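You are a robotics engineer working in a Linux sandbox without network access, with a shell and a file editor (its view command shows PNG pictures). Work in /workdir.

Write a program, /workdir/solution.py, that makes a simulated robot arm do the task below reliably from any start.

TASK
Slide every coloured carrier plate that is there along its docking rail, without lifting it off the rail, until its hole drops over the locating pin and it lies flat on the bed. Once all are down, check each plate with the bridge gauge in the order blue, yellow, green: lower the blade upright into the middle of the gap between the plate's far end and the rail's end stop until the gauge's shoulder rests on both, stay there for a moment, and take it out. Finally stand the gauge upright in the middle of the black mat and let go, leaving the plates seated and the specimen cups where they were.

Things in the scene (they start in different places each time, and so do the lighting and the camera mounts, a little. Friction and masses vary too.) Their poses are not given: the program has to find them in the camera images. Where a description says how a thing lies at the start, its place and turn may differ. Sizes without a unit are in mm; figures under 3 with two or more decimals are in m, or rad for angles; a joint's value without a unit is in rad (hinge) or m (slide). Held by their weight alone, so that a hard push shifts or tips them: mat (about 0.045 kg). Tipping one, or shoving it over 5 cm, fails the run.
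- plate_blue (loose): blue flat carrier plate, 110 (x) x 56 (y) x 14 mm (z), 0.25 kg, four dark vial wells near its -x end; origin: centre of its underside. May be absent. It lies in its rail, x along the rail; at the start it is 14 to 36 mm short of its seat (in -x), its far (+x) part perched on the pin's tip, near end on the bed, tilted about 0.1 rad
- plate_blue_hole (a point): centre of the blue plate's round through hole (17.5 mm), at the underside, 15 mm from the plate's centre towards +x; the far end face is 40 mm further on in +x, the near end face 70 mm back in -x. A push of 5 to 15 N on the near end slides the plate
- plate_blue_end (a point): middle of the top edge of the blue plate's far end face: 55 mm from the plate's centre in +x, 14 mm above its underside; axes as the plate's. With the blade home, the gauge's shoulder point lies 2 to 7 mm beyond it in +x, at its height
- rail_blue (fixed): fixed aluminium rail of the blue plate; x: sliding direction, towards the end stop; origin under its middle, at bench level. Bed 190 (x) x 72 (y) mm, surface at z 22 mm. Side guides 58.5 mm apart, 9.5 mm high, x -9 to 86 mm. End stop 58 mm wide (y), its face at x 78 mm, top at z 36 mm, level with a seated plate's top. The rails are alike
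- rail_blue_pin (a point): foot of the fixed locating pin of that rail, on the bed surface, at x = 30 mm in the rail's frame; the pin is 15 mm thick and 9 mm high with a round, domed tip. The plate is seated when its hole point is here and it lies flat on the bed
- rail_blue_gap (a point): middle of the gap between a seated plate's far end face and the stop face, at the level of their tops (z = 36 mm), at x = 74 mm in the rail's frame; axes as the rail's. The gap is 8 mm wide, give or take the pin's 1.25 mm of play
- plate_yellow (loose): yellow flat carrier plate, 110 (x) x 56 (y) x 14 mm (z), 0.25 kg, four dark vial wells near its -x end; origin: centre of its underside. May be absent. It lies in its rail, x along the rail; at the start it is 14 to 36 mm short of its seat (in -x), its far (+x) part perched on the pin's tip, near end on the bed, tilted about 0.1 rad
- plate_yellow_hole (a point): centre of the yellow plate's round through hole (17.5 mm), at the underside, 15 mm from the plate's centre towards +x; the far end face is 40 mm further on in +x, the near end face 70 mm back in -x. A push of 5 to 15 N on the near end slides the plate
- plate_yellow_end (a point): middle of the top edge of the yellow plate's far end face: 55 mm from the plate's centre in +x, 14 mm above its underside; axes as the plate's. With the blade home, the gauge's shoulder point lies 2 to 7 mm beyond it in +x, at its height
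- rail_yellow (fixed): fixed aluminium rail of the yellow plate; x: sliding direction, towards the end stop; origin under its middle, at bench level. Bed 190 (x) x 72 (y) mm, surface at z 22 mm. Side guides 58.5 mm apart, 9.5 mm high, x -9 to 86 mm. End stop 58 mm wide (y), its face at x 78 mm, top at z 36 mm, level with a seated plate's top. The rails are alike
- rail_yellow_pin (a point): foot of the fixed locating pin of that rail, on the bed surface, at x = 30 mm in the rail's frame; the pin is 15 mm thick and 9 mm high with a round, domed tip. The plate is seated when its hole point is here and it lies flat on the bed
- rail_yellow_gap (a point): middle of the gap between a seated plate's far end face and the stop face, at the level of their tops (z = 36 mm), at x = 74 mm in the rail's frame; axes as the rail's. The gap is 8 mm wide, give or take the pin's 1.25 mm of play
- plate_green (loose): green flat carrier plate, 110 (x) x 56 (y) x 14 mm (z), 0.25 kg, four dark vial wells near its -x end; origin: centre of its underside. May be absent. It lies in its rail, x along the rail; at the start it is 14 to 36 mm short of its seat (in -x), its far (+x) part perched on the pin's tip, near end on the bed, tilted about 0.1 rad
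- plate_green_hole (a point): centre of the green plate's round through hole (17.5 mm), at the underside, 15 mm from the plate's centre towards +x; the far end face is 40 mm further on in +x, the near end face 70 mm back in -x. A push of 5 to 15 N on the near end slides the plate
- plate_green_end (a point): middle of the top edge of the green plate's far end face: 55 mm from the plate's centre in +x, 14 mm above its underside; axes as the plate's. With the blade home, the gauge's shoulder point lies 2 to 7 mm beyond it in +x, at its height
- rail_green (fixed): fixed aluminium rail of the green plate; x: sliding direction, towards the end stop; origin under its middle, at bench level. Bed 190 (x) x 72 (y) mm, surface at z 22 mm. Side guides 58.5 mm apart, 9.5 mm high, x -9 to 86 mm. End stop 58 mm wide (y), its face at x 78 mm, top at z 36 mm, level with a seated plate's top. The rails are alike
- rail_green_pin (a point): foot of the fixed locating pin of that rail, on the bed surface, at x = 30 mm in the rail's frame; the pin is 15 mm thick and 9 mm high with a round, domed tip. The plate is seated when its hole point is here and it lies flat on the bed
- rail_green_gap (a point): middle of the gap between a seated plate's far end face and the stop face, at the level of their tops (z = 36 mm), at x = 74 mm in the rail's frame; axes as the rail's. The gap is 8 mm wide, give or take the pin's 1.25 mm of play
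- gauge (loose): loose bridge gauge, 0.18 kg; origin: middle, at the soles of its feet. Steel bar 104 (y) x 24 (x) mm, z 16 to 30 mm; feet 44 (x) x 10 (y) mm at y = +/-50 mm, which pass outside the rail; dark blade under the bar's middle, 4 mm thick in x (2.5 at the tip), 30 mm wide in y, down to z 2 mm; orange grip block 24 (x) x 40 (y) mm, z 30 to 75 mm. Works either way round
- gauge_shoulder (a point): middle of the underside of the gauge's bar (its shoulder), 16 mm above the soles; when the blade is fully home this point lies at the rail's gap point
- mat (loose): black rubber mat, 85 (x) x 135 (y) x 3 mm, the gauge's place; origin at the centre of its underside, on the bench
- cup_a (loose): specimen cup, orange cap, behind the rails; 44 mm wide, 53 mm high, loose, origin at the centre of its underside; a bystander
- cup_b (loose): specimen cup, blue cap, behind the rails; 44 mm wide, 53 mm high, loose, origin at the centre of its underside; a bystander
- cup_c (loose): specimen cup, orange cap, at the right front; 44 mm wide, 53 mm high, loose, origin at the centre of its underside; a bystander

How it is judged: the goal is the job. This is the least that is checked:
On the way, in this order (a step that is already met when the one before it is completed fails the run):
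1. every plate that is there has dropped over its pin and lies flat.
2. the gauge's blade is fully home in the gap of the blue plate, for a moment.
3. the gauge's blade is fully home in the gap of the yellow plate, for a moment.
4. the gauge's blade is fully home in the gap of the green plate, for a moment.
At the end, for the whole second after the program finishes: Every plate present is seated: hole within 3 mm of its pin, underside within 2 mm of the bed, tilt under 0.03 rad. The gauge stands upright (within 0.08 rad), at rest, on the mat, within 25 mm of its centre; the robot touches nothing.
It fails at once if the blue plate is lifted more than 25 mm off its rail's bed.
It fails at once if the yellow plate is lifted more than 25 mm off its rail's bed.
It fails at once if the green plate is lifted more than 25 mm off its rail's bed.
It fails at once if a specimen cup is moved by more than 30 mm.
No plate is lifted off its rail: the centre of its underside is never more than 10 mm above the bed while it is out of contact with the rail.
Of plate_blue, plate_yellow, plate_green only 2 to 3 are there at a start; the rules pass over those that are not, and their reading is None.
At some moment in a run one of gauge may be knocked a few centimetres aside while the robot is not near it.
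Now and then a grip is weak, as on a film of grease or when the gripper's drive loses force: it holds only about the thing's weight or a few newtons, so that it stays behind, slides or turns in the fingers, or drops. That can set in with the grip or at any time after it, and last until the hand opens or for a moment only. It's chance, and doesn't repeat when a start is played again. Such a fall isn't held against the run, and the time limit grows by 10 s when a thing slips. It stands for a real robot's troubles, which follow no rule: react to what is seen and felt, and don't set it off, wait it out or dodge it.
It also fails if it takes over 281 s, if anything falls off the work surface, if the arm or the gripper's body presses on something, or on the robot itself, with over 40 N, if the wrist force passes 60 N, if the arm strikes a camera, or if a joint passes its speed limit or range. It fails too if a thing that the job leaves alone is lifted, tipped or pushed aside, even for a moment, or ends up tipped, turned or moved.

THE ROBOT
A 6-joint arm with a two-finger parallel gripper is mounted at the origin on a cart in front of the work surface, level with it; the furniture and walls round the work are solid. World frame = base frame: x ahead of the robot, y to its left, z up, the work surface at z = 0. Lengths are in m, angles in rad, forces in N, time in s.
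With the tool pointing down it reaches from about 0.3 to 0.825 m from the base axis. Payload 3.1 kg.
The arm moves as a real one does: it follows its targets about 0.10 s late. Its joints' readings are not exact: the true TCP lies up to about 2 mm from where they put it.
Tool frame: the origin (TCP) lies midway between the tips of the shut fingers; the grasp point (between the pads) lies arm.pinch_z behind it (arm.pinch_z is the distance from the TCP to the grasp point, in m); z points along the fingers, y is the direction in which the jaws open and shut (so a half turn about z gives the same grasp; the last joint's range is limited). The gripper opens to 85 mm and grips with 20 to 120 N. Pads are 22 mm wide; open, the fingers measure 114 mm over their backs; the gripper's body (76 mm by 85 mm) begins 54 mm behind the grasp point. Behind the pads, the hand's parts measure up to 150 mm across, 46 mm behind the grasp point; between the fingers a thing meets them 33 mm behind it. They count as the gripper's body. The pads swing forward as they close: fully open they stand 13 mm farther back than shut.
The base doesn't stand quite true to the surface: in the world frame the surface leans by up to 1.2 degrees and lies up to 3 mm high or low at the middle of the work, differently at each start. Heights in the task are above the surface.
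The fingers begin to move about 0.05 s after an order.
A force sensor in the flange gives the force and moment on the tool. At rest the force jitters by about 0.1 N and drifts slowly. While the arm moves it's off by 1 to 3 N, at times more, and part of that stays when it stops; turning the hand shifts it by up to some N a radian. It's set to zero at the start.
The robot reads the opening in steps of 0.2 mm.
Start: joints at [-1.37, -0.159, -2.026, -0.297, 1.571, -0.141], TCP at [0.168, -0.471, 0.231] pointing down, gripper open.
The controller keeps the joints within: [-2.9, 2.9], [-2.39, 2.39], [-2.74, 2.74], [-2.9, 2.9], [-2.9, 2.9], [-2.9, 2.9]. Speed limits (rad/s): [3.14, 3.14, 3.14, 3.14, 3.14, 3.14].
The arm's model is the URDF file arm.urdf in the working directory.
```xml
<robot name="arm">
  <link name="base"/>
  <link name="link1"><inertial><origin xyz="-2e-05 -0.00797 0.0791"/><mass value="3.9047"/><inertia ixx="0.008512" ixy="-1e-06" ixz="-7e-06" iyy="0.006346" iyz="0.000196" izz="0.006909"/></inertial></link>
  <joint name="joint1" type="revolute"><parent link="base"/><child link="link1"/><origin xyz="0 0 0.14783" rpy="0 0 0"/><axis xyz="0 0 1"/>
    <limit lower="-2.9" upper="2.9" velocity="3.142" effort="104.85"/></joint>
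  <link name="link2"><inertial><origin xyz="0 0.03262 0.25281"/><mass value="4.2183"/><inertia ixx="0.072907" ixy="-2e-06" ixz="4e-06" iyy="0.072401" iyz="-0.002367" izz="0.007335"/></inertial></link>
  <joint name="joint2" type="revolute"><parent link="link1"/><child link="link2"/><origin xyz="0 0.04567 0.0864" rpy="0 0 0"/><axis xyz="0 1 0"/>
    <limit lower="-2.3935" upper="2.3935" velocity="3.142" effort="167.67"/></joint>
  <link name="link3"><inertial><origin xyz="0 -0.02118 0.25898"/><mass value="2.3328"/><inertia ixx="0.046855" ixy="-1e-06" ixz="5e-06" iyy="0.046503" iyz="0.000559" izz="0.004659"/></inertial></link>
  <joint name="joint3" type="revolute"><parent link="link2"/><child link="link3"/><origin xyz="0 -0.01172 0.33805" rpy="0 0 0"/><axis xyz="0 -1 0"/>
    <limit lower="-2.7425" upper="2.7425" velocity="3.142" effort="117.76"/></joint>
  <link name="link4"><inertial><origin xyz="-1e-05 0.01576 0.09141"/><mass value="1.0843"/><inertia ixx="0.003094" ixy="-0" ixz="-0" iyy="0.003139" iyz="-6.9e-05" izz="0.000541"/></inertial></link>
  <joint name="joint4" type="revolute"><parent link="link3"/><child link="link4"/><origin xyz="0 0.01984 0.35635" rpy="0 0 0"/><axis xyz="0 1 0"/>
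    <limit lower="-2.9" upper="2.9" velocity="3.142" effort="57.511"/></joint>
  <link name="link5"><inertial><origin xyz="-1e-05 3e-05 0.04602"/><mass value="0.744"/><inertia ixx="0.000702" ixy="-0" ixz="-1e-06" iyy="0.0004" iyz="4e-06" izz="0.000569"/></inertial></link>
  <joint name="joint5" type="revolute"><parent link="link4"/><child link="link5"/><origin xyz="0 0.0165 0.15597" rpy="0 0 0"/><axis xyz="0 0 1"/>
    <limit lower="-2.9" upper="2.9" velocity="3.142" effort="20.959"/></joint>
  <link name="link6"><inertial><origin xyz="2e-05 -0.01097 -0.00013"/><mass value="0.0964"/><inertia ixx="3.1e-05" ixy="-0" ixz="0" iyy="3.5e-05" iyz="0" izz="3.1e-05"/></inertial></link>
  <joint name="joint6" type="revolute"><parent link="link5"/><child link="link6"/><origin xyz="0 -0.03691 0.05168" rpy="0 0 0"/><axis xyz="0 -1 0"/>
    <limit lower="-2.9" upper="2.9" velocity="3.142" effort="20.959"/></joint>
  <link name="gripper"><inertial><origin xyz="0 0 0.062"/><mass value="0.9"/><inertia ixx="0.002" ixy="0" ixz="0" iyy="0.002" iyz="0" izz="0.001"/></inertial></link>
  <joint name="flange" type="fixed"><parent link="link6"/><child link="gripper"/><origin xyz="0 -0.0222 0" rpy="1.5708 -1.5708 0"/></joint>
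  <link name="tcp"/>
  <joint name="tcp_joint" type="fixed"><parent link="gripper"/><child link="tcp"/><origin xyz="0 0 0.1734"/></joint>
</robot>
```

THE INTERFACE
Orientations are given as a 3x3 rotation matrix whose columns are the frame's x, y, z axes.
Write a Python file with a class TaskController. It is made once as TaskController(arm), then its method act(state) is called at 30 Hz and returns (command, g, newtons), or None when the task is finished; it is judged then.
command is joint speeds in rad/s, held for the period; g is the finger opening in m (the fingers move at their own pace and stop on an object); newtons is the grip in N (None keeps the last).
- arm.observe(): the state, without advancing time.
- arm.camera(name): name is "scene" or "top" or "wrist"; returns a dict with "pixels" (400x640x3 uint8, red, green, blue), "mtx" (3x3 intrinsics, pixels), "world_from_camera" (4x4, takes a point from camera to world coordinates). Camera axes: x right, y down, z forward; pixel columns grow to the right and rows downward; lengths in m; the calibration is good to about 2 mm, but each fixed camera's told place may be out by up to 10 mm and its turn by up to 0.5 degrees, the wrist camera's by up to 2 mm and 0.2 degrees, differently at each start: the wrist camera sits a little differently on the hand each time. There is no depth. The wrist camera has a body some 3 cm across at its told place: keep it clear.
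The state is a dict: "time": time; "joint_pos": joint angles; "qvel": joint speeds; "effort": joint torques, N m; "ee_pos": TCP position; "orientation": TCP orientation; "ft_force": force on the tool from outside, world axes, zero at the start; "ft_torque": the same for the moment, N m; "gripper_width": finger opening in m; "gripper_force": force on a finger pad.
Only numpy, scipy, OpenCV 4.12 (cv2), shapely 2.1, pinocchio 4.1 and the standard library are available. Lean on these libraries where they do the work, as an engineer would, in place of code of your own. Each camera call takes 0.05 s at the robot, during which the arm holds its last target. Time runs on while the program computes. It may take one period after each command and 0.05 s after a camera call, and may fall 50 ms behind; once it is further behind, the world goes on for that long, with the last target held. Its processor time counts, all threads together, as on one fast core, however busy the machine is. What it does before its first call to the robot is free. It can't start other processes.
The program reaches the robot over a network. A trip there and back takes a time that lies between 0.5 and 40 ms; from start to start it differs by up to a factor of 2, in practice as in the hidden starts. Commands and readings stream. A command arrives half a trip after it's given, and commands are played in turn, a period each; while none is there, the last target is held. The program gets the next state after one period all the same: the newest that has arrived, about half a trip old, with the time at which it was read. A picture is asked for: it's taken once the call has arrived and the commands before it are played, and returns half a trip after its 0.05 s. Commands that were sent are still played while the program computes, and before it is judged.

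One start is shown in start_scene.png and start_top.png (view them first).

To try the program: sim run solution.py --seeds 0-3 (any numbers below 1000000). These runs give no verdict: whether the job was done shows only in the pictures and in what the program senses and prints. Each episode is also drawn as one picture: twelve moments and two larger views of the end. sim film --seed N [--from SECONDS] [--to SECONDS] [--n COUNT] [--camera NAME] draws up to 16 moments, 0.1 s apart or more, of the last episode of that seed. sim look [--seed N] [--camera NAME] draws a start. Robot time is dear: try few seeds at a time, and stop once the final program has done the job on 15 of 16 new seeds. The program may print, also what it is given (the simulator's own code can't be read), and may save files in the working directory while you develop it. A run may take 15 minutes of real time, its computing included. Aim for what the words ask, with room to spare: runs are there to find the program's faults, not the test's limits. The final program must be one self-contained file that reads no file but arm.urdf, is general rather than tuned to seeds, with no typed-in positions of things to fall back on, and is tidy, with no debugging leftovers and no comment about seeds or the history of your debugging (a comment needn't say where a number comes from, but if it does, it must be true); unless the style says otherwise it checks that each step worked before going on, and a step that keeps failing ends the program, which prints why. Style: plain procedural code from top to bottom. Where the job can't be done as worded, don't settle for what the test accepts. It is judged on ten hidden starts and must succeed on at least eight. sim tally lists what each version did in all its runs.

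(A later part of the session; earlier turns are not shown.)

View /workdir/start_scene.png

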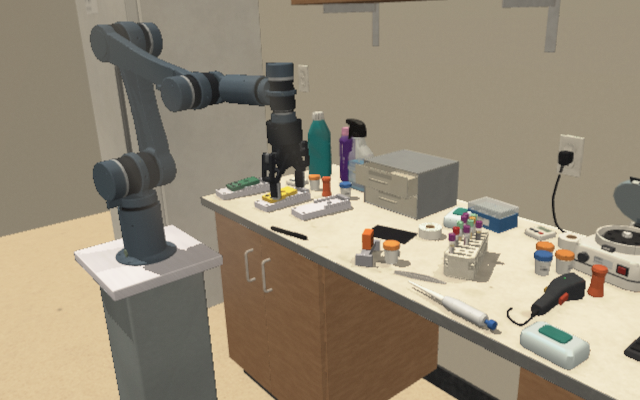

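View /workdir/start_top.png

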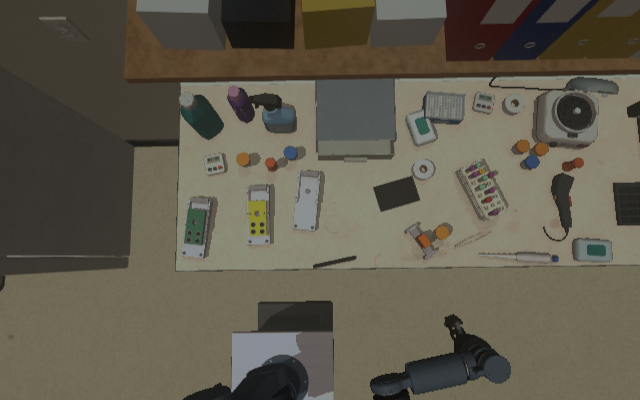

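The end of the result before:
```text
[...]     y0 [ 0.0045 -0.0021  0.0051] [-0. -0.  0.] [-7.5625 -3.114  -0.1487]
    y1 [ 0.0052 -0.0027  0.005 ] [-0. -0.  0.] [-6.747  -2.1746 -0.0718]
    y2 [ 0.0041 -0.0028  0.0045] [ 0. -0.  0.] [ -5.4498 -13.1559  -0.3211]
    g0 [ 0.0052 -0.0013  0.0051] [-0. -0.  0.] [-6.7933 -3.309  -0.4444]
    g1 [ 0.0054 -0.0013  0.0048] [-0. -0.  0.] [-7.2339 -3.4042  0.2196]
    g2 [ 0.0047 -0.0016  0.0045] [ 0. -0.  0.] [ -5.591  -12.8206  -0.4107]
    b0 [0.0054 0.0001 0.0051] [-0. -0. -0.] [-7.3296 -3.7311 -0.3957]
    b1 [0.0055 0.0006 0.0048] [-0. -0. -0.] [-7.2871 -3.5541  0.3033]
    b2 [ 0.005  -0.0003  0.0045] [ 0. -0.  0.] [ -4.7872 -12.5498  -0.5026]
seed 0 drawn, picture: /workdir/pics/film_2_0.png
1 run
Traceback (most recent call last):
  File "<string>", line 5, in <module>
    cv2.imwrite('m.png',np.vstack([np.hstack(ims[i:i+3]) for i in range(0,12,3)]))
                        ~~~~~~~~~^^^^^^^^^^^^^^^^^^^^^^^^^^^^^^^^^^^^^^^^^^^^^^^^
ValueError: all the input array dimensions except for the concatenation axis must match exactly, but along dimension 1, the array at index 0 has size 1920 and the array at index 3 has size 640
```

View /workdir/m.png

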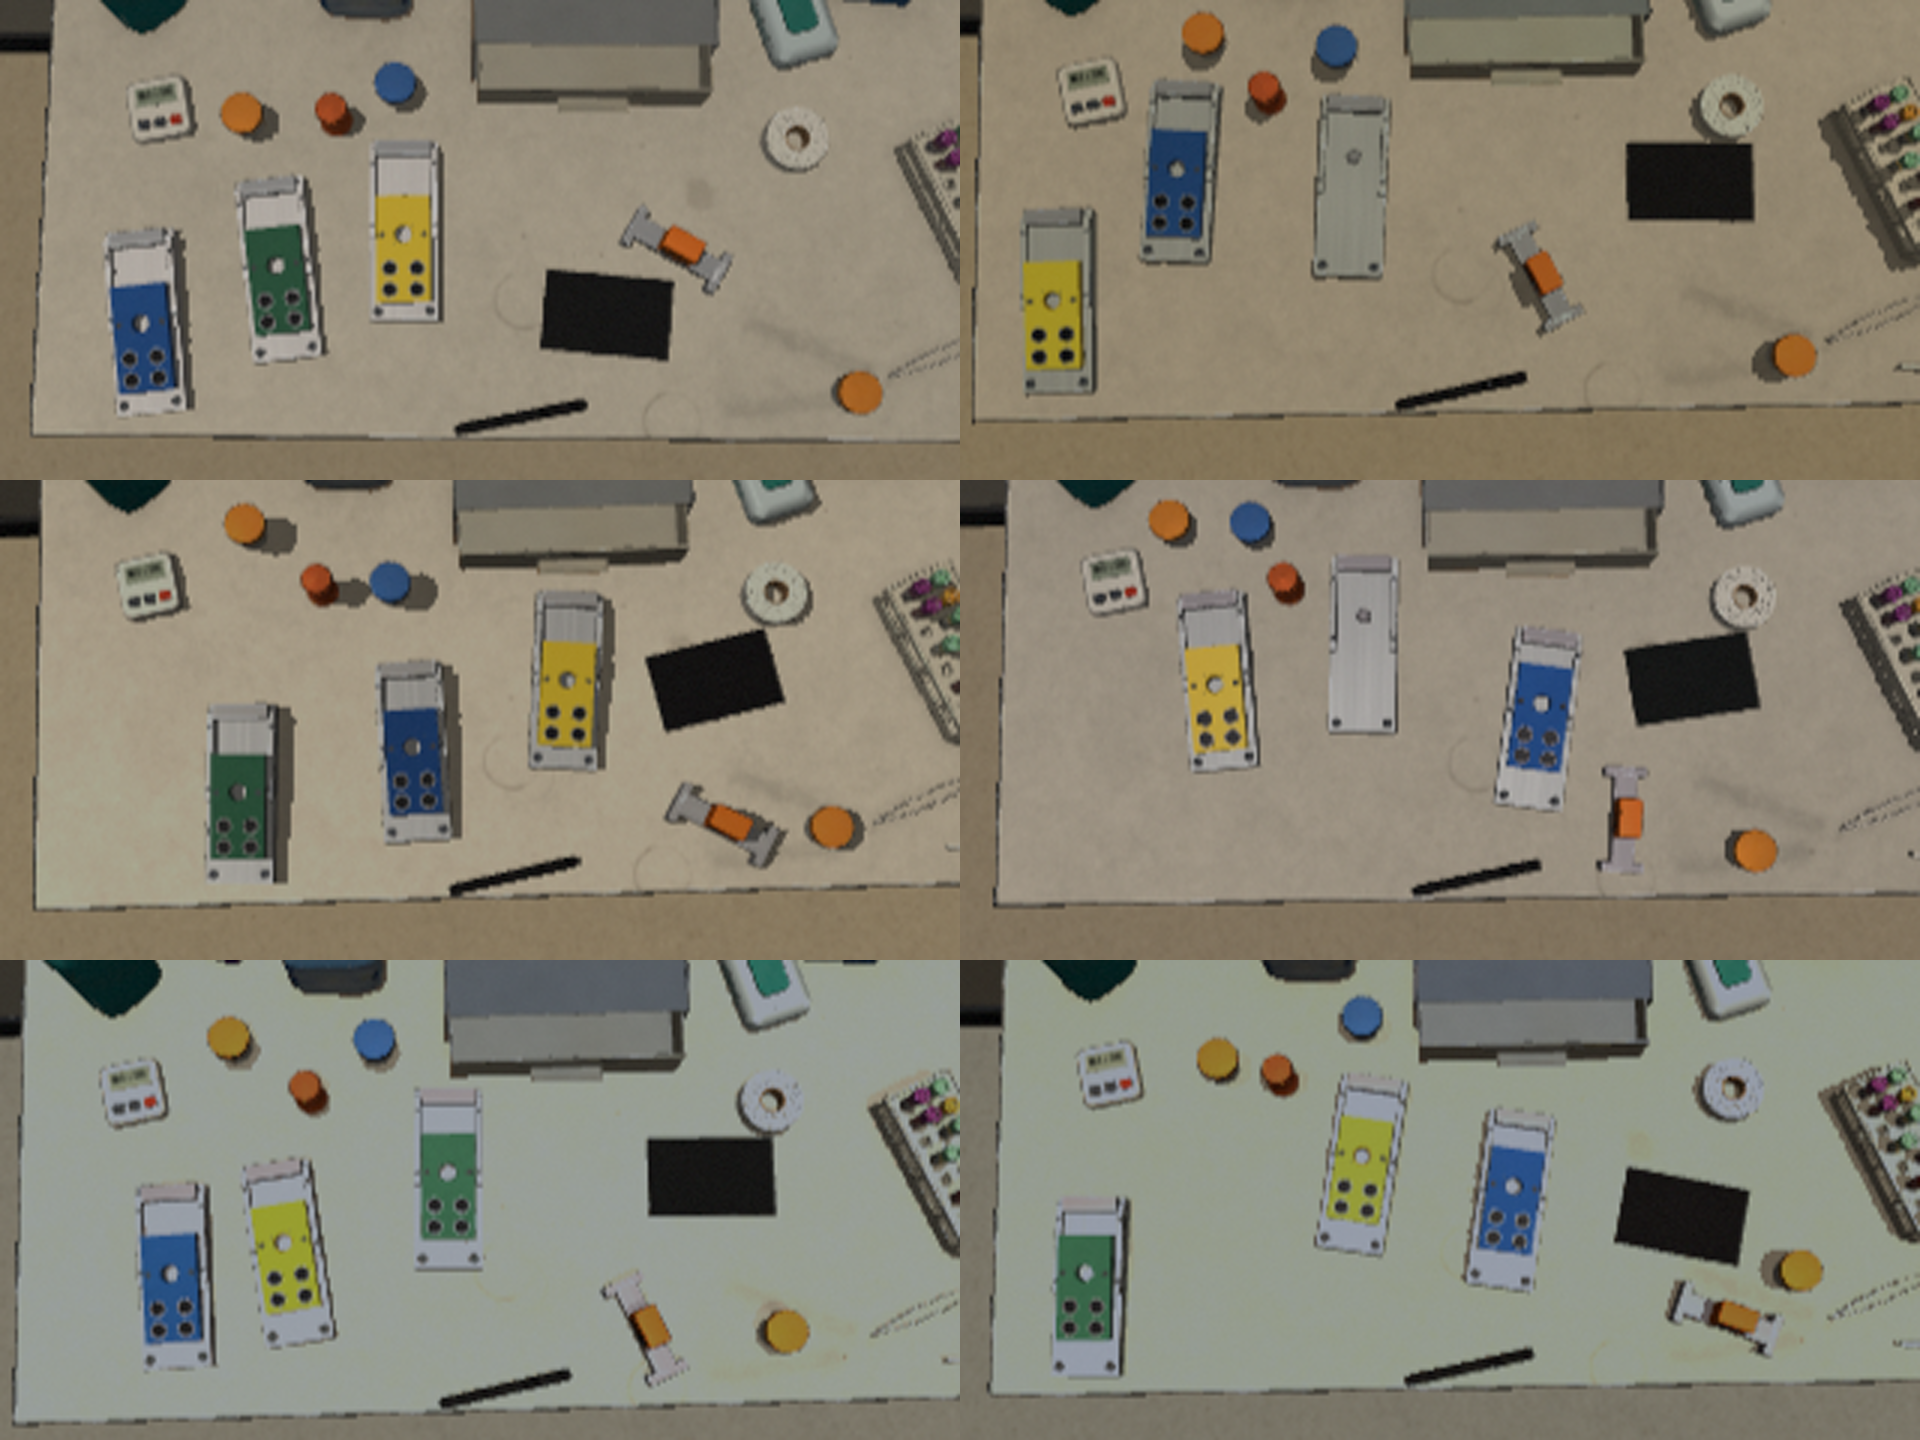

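```bash
cd /workdir; python -c "
import pickle,cv2,numpy as np
np.set_printoptions(precision=4,suppress=True,linewidth=200)
D,l=pickle.load(open('d/collect.pkl','rb'))
ims=[D[k]['pixels'][...,::-1] for k in list(D)[2:]]+[D['scene']['pixels'][...,::-1]]*2
cv2.imwrite('m.png',np.vstack([np.hstack(ims[i:i+3]) for i in range(0,12,3)]))
for s,q in l[:30:2]+l[30::14]: print(round(s['time'],2),s['joint_pos']-q,s['ft_force'])
"
```

View /workdir/m.png

```text
0.0 [-0.0001  0.      0.      0.      0.      0.    ] [0. 0. 0.]
0.18 [-0.0033  0.0006  0.0011  0.0005  0.      0.001 ] [0.094  0.1988 0.0982]
0.25 [-0.0141  0.0026  0.0045  0.0021  0.      0.0042] [-0.2109 -0.3558 -0.099 ]
0.32 [-0.0342  0.0054  0.0107  0.0052  0.      0.0103] [-0.5547 -0.3417 -0.0523]
0.38 [-0.0598  0.0075  0.019   0.0062 -0.0084  0.0153] [-6.7711 -2.0569  0.8338]
0.45 [-0.0792  0.0059  0.0234  0.0084 -0.007   0.0202] [-0.8719 -0.4569  1.2584]
0.52 [-0.0993  0.0016  0.0226  0.0129 -0.008   0.0243] [-2.0394 -0.3074 -1.0636]
0.58 [-0.1153 -0.007   0.0179  0.0171 -0.0077  0.0274] [-4.9781 -0.2157 -1.2319]
0.65 [-0.1257 -0.02    0.0094  0.0211 -0.0073  0.0295] [-3.1772  1.3121 -0.6537]
0.72 [-0.1286 -0.0358  0.0002  0.0228 -0.0068  0.031 ] [-3.7938 -1.0463  0.1738]
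0.78 [-0.1244 -0.0475 -0.0116  0.0228 -0.0063  0.0316] [-4.6974  0.0012  1.0389]
0.85 [-0.1122 -0.0533 -0.025   0.0222 -0.0059  0.0311] [-3.0637 -1.6955 -0.7232]
0.92 [-0.0913 -0.0535 -0.0303  0.0188 -0.0054  0.0289] [-4.2055 -1.1833 -2.3257]
0.98 [-0.0664 -0.0486 -0.0292  0.0138 -0.0001  0.0249] [-5.1346 -1.068  -1.1944]
1.05 [-0.0472 -0.0389 -0.0242  0.009   0.0011  0.0193] [-4.4482 -0.7298 -0.3101]
1.12 [-0.0266 -0.0275 -0.017   0.0046  0.0017  0.013 ] [-4.5647  0.861  -0.5783]
1.58 [-0.0621 -0.148  -0.12    0.014  -0.0095  0.1542] [-6.5869 -0.0947  0.634 ]
2.05 [-0.0011 -0.0011  0.0057 -0.007  -0.0025  0.0002] [-7.2235 -2.8535 -1.0881]
2.58 [-0.0012 -0.0077  0.0163  0.0067 -0.0032  0.1135] [-7.4628 -3.0614 -0.2612]
3.05 [-0.0012 -0.0144  0.0247  0.0159 -0.0032  0.188 ] [-7.8632 -9.0712  0.6053]
3.52 [-0.0012  0.      0.0117 -0.0075 -0.0032  0.0004] [-7.8401 -9.7381 -0.2041]
4.05 [-0.0023  0.0086  0.018  -0.0048 -0.0032 -0.0352] [ -7.327  -10.2857   0.0103]
4.52 [-0.0134  0.07    0.0797  0.0032 -0.0032 -0.2475] [-8.0089 -6.9607 -1.1068]
4.98 [-0.0026  0.0075  0.0084 -0.0073 -0.0032 -0.0106] [-7.1771 -3.3134 -0.6349]
5.45 [-0.0018  0.0006  0.0068 -0.0075 -0.0038 -0.0006] [-7.5774 -3.3997 -0.3472]
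5.98 [-0.1243  0.0093  0.0175 -0.0065 -0.0121 -0.1139] [-6.5774 -3.0865  0.7209]
6.45 [-0.0002 -0.0061  0.0006 -0.0089 -0.004  -0.0013] [-7.6664 -3.3048 -0.2765]
6.98 [ 0.0005 -0.003   0.0157  0.0032 -0.004   0.0008] [-7.9828 -2.9515 -0.1146]
7.45 [ 0.0008 -0.0029  0.0184  0.0067 -0.004   0.0047] [-7.5245 -3.0071 -1.3563]
7.92 [-0.0013 -0.0003  0.0076 -0.0072 -0.0033  0.0008] [-6.747  -2.1746 -0.0718]
8.45 [-0.0008 -0.0161 -0.0379 -0.0342 -0.0033  0.1503] [-9.212  -3.8095  0.0809]
8.92 [-0.0007 -0.027  -0.0606 -0.0458 -0.0033  0.2308] [-8.9624 -9.0753  0.6316]
9.38 [-0.0014 -0.0061 -0.0153 -0.0214 -0.0033  0.0534] [ -5.2956 -12.3599  -0.3123]
9.85 [-0.0015  0.0002  0.005  -0.0088 -0.0033 -0.    ] [ -4.9414 -12.9128   0.0981]
10.38 [-0.0126  0.0194  0.0298 -0.0036 -0.0034 -0.0706] [ -5.035  -12.9573  -0.6462]
10.85 [-0.054   0.0598  0.0705  0.0016 -0.0065 -0.2731] [ -7.9621 -11.6492  -1.3713]
11.32 [-0.0347  0.034   0.039  -0.0129 -0.0028 -0.1751] [-8.8243 -6.3485 -0.1728]
11.78 [-0.0049  0.0033  0.0117 -0.0076 -0.0026 -0.0026] [-6.4503 -3.7332 -0.3176]
12.32 [-0.0016 -0.0031  0.0163  0.0049 -0.0026 -0.0002] [-6.7415 -3.2946 -0.6112]
12.78 [-0.0015 -0.0105  0.0107  0.0098 -0.0026 -0.0002] [-8.0995 -2.8028 -0.908 ]
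13.25 [-0.0014 -0.0009  0.0068 -0.0069 -0.0032  0.0002] [-7.2339 -3.4042  0.2196]
13.78 [ 0.0097 -0.0145 -0.0346 -0.0325 -0.0033  0.1589] [-8.6123 -3.9533  0.3043]
14.25 [ 0.0118 -0.0248 -0.0554 -0.0428 -0.0033  0.2409] [-7.6098 -9.1618 -0.6643]
14.72 [ 0.005  -0.0056 -0.0141 -0.0207 -0.0033  0.0576] [ -5.6233 -12.8843  -0.0858]
15.18 [-0.0004  0.0002  0.005  -0.0088 -0.0033  0.0006] [ -5.6341 -12.2629  -0.1604]
15.72 [-0.0169  0.0188  0.0269 -0.0059 -0.0033 -0.0739] [ -4.502  -12.3165  -0.5223]
16.18 [-0.0694  0.0541  0.0585 -0.0089 -0.0101 -0.2883] [ -7.1551 -11.3304   0.4534]
16.65 [-0.0454  0.0251  0.0281 -0.0147 -0.0072 -0.1853] [-7.8558 -5.4201 -0.0387]
17.12 [-0.0051  0.0034  0.0118 -0.0076 -0.0042 -0.0027] [-7.0066 -3.0548  0.4201]
17.65 [-0.0028 -0.0037  0.0159  0.0051 -0.0042 -0.0014] [-7.3203 -3.9855 -0.8631]
18.12 [-0.0022 -0.0108  0.0104  0.0101 -0.0042 -0.0011] [-7.6581 -2.9742 -1.404 ]
18.58 [-0.0014 -0.0009  0.0068 -0.0069 -0.0034  0.0002] [-7.2871 -3.5541  0.3033]
19.12 [ 0.0172 -0.0092 -0.0282 -0.0313 -0.0034  0.1662] [-9.1486 -3.9257  0.5034]
19.58 [ 0.021  -0.0187 -0.0465 -0.0401 -0.0035  0.2504] [-7.3691 -8.7035 -0.9941]
20.05 [ 0.0067 -0.0045 -0.0123 -0.02   -0.0035  0.0596] [ -5.733  -12.7118  -0.9549]
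20.52 [-0.0004  0.0002  0.0049 -0.0089 -0.0035  0.0006] [ -5.0831 -12.8099  -0.4063]
```

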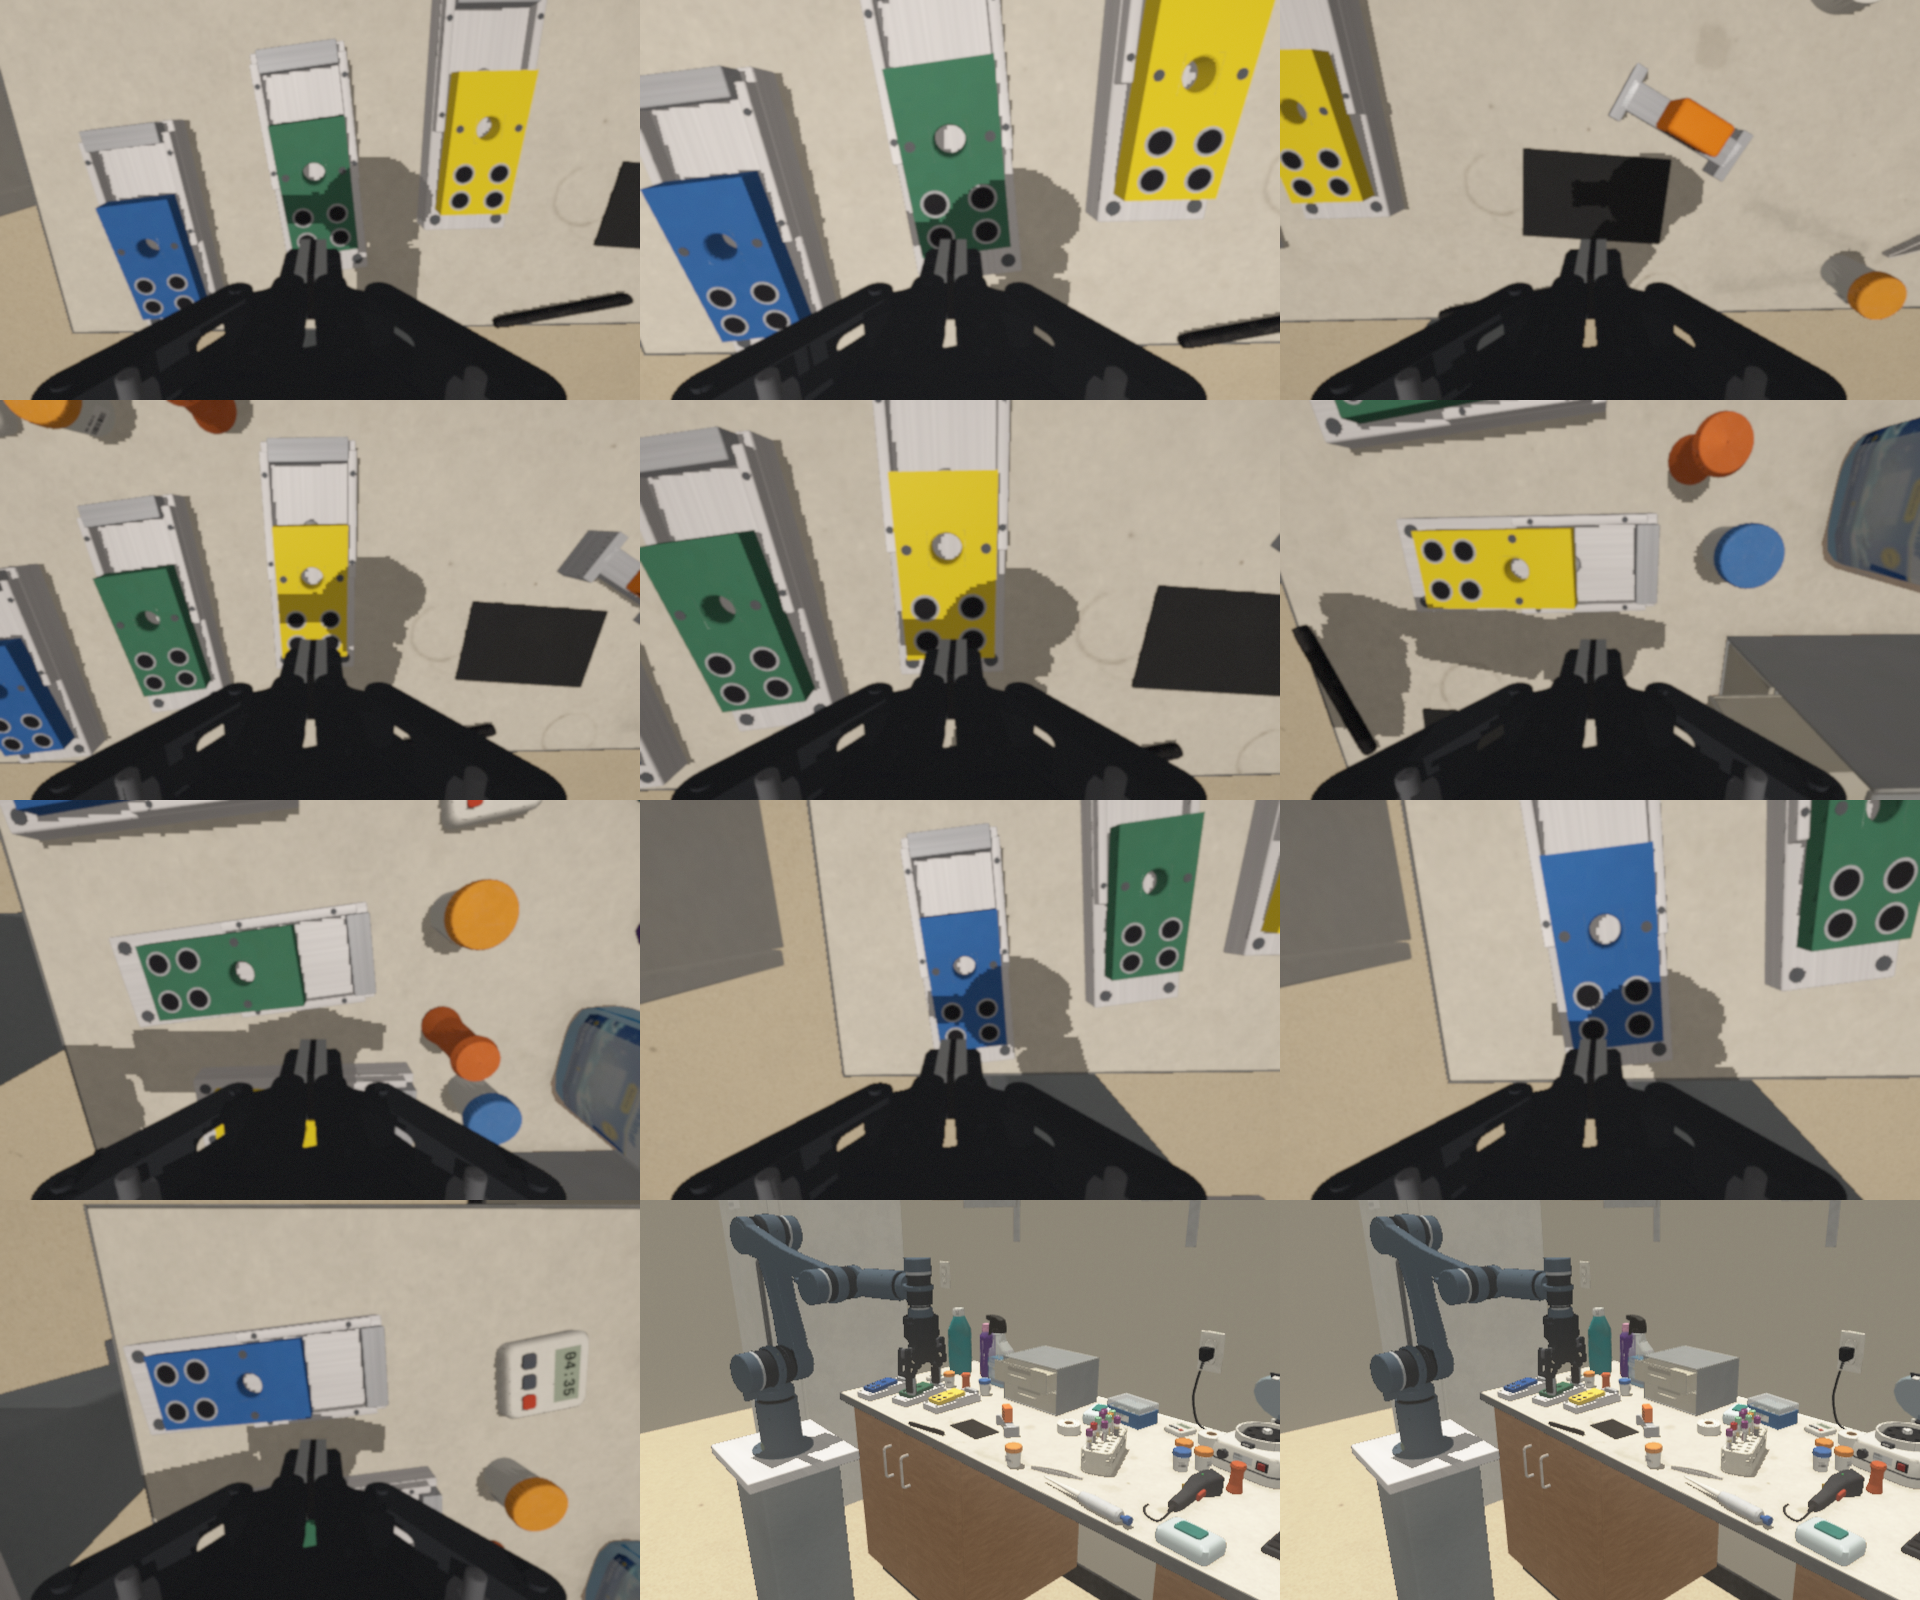

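```bash
cd /workdir; python -c "
import pickle,cv2,numpy as np
np.set_printoptions(precision=4,suppress=True,linewidth=200)
D,l=pickle.load(open('d/collect.pkl','rb'))
def cr(k,x,y,w=300,h=140): return cv2.resize(D[k]['pixels'][y:y+h,x:x+w,::-1],None,fx=4,fy=4,interpolation=cv2.INTER_CUBIC)
cv2.imwrite('m.png',np.vstack([cr('y2',100,90),cr('b2',100,105),cr('mat',240,50)]))
def tri(*a):
    A=np.zeros((3,3));b=np.zeros(3)
    for k,uv in a:
        c=D[k];T=c['world_from_camera'];d=T[:3,:3]@np.linalg.solve(c['mtx'],[*uv,1]);d/=np.linalg.norm(d);P=np.eye(3)-np.outer(d,d);A+=P;b+=P@T[:3,3]
    return np.linalg.solve(A,b)
print(tri(('top',(318,146)),('y2',(445,236))))
print(tri(('top',(399,145)),('scene',(420,173))))
"
```

View /workdir/m.png

```text
[ 0.7591 -0.1268 -0.0304]
[ 0.7354 -0.3621  0.1417]
```

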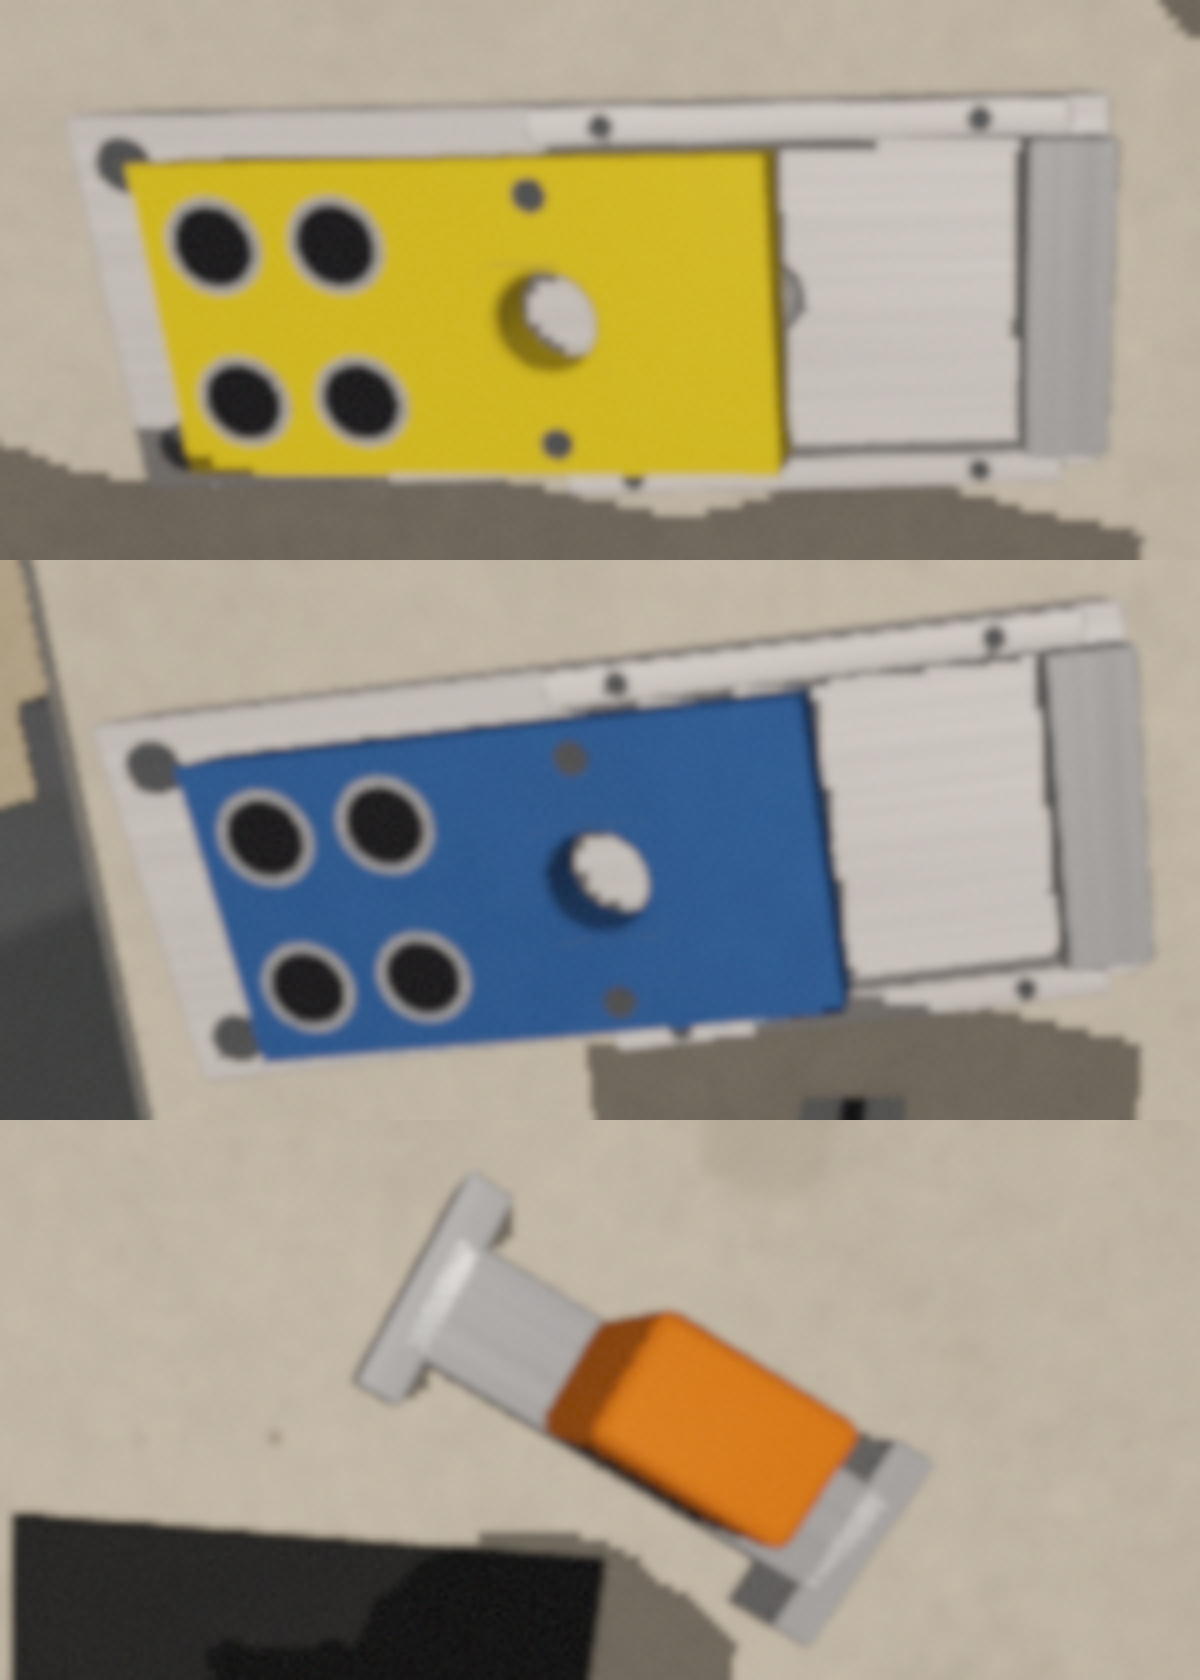

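```bash
cd /workdir; mkdir -p tops; time (for s in $(seq 0 35); do f=$(sim look --seed $s --camera top | sed 's/picture: //'); mv $f tops/$s.png; done); python -c "
import cv2,numpy as np
ims=[cv2.imread(f'tops/{i}.png')[110:290,160:490] for i in range(6,36)]
cv2.imwrite('m.png',cv2.resize(np.vstack([np.hstack(ims[i:i+5]) for i in range(0,30,5)]),None,fx=1.2,fy=1.2,interpolation=cv2.INTER_CUBIC))"
```

View /workdir/m.png

```text

real	3m18.179s
user	0m1.470s
sys	0m0.450s
```

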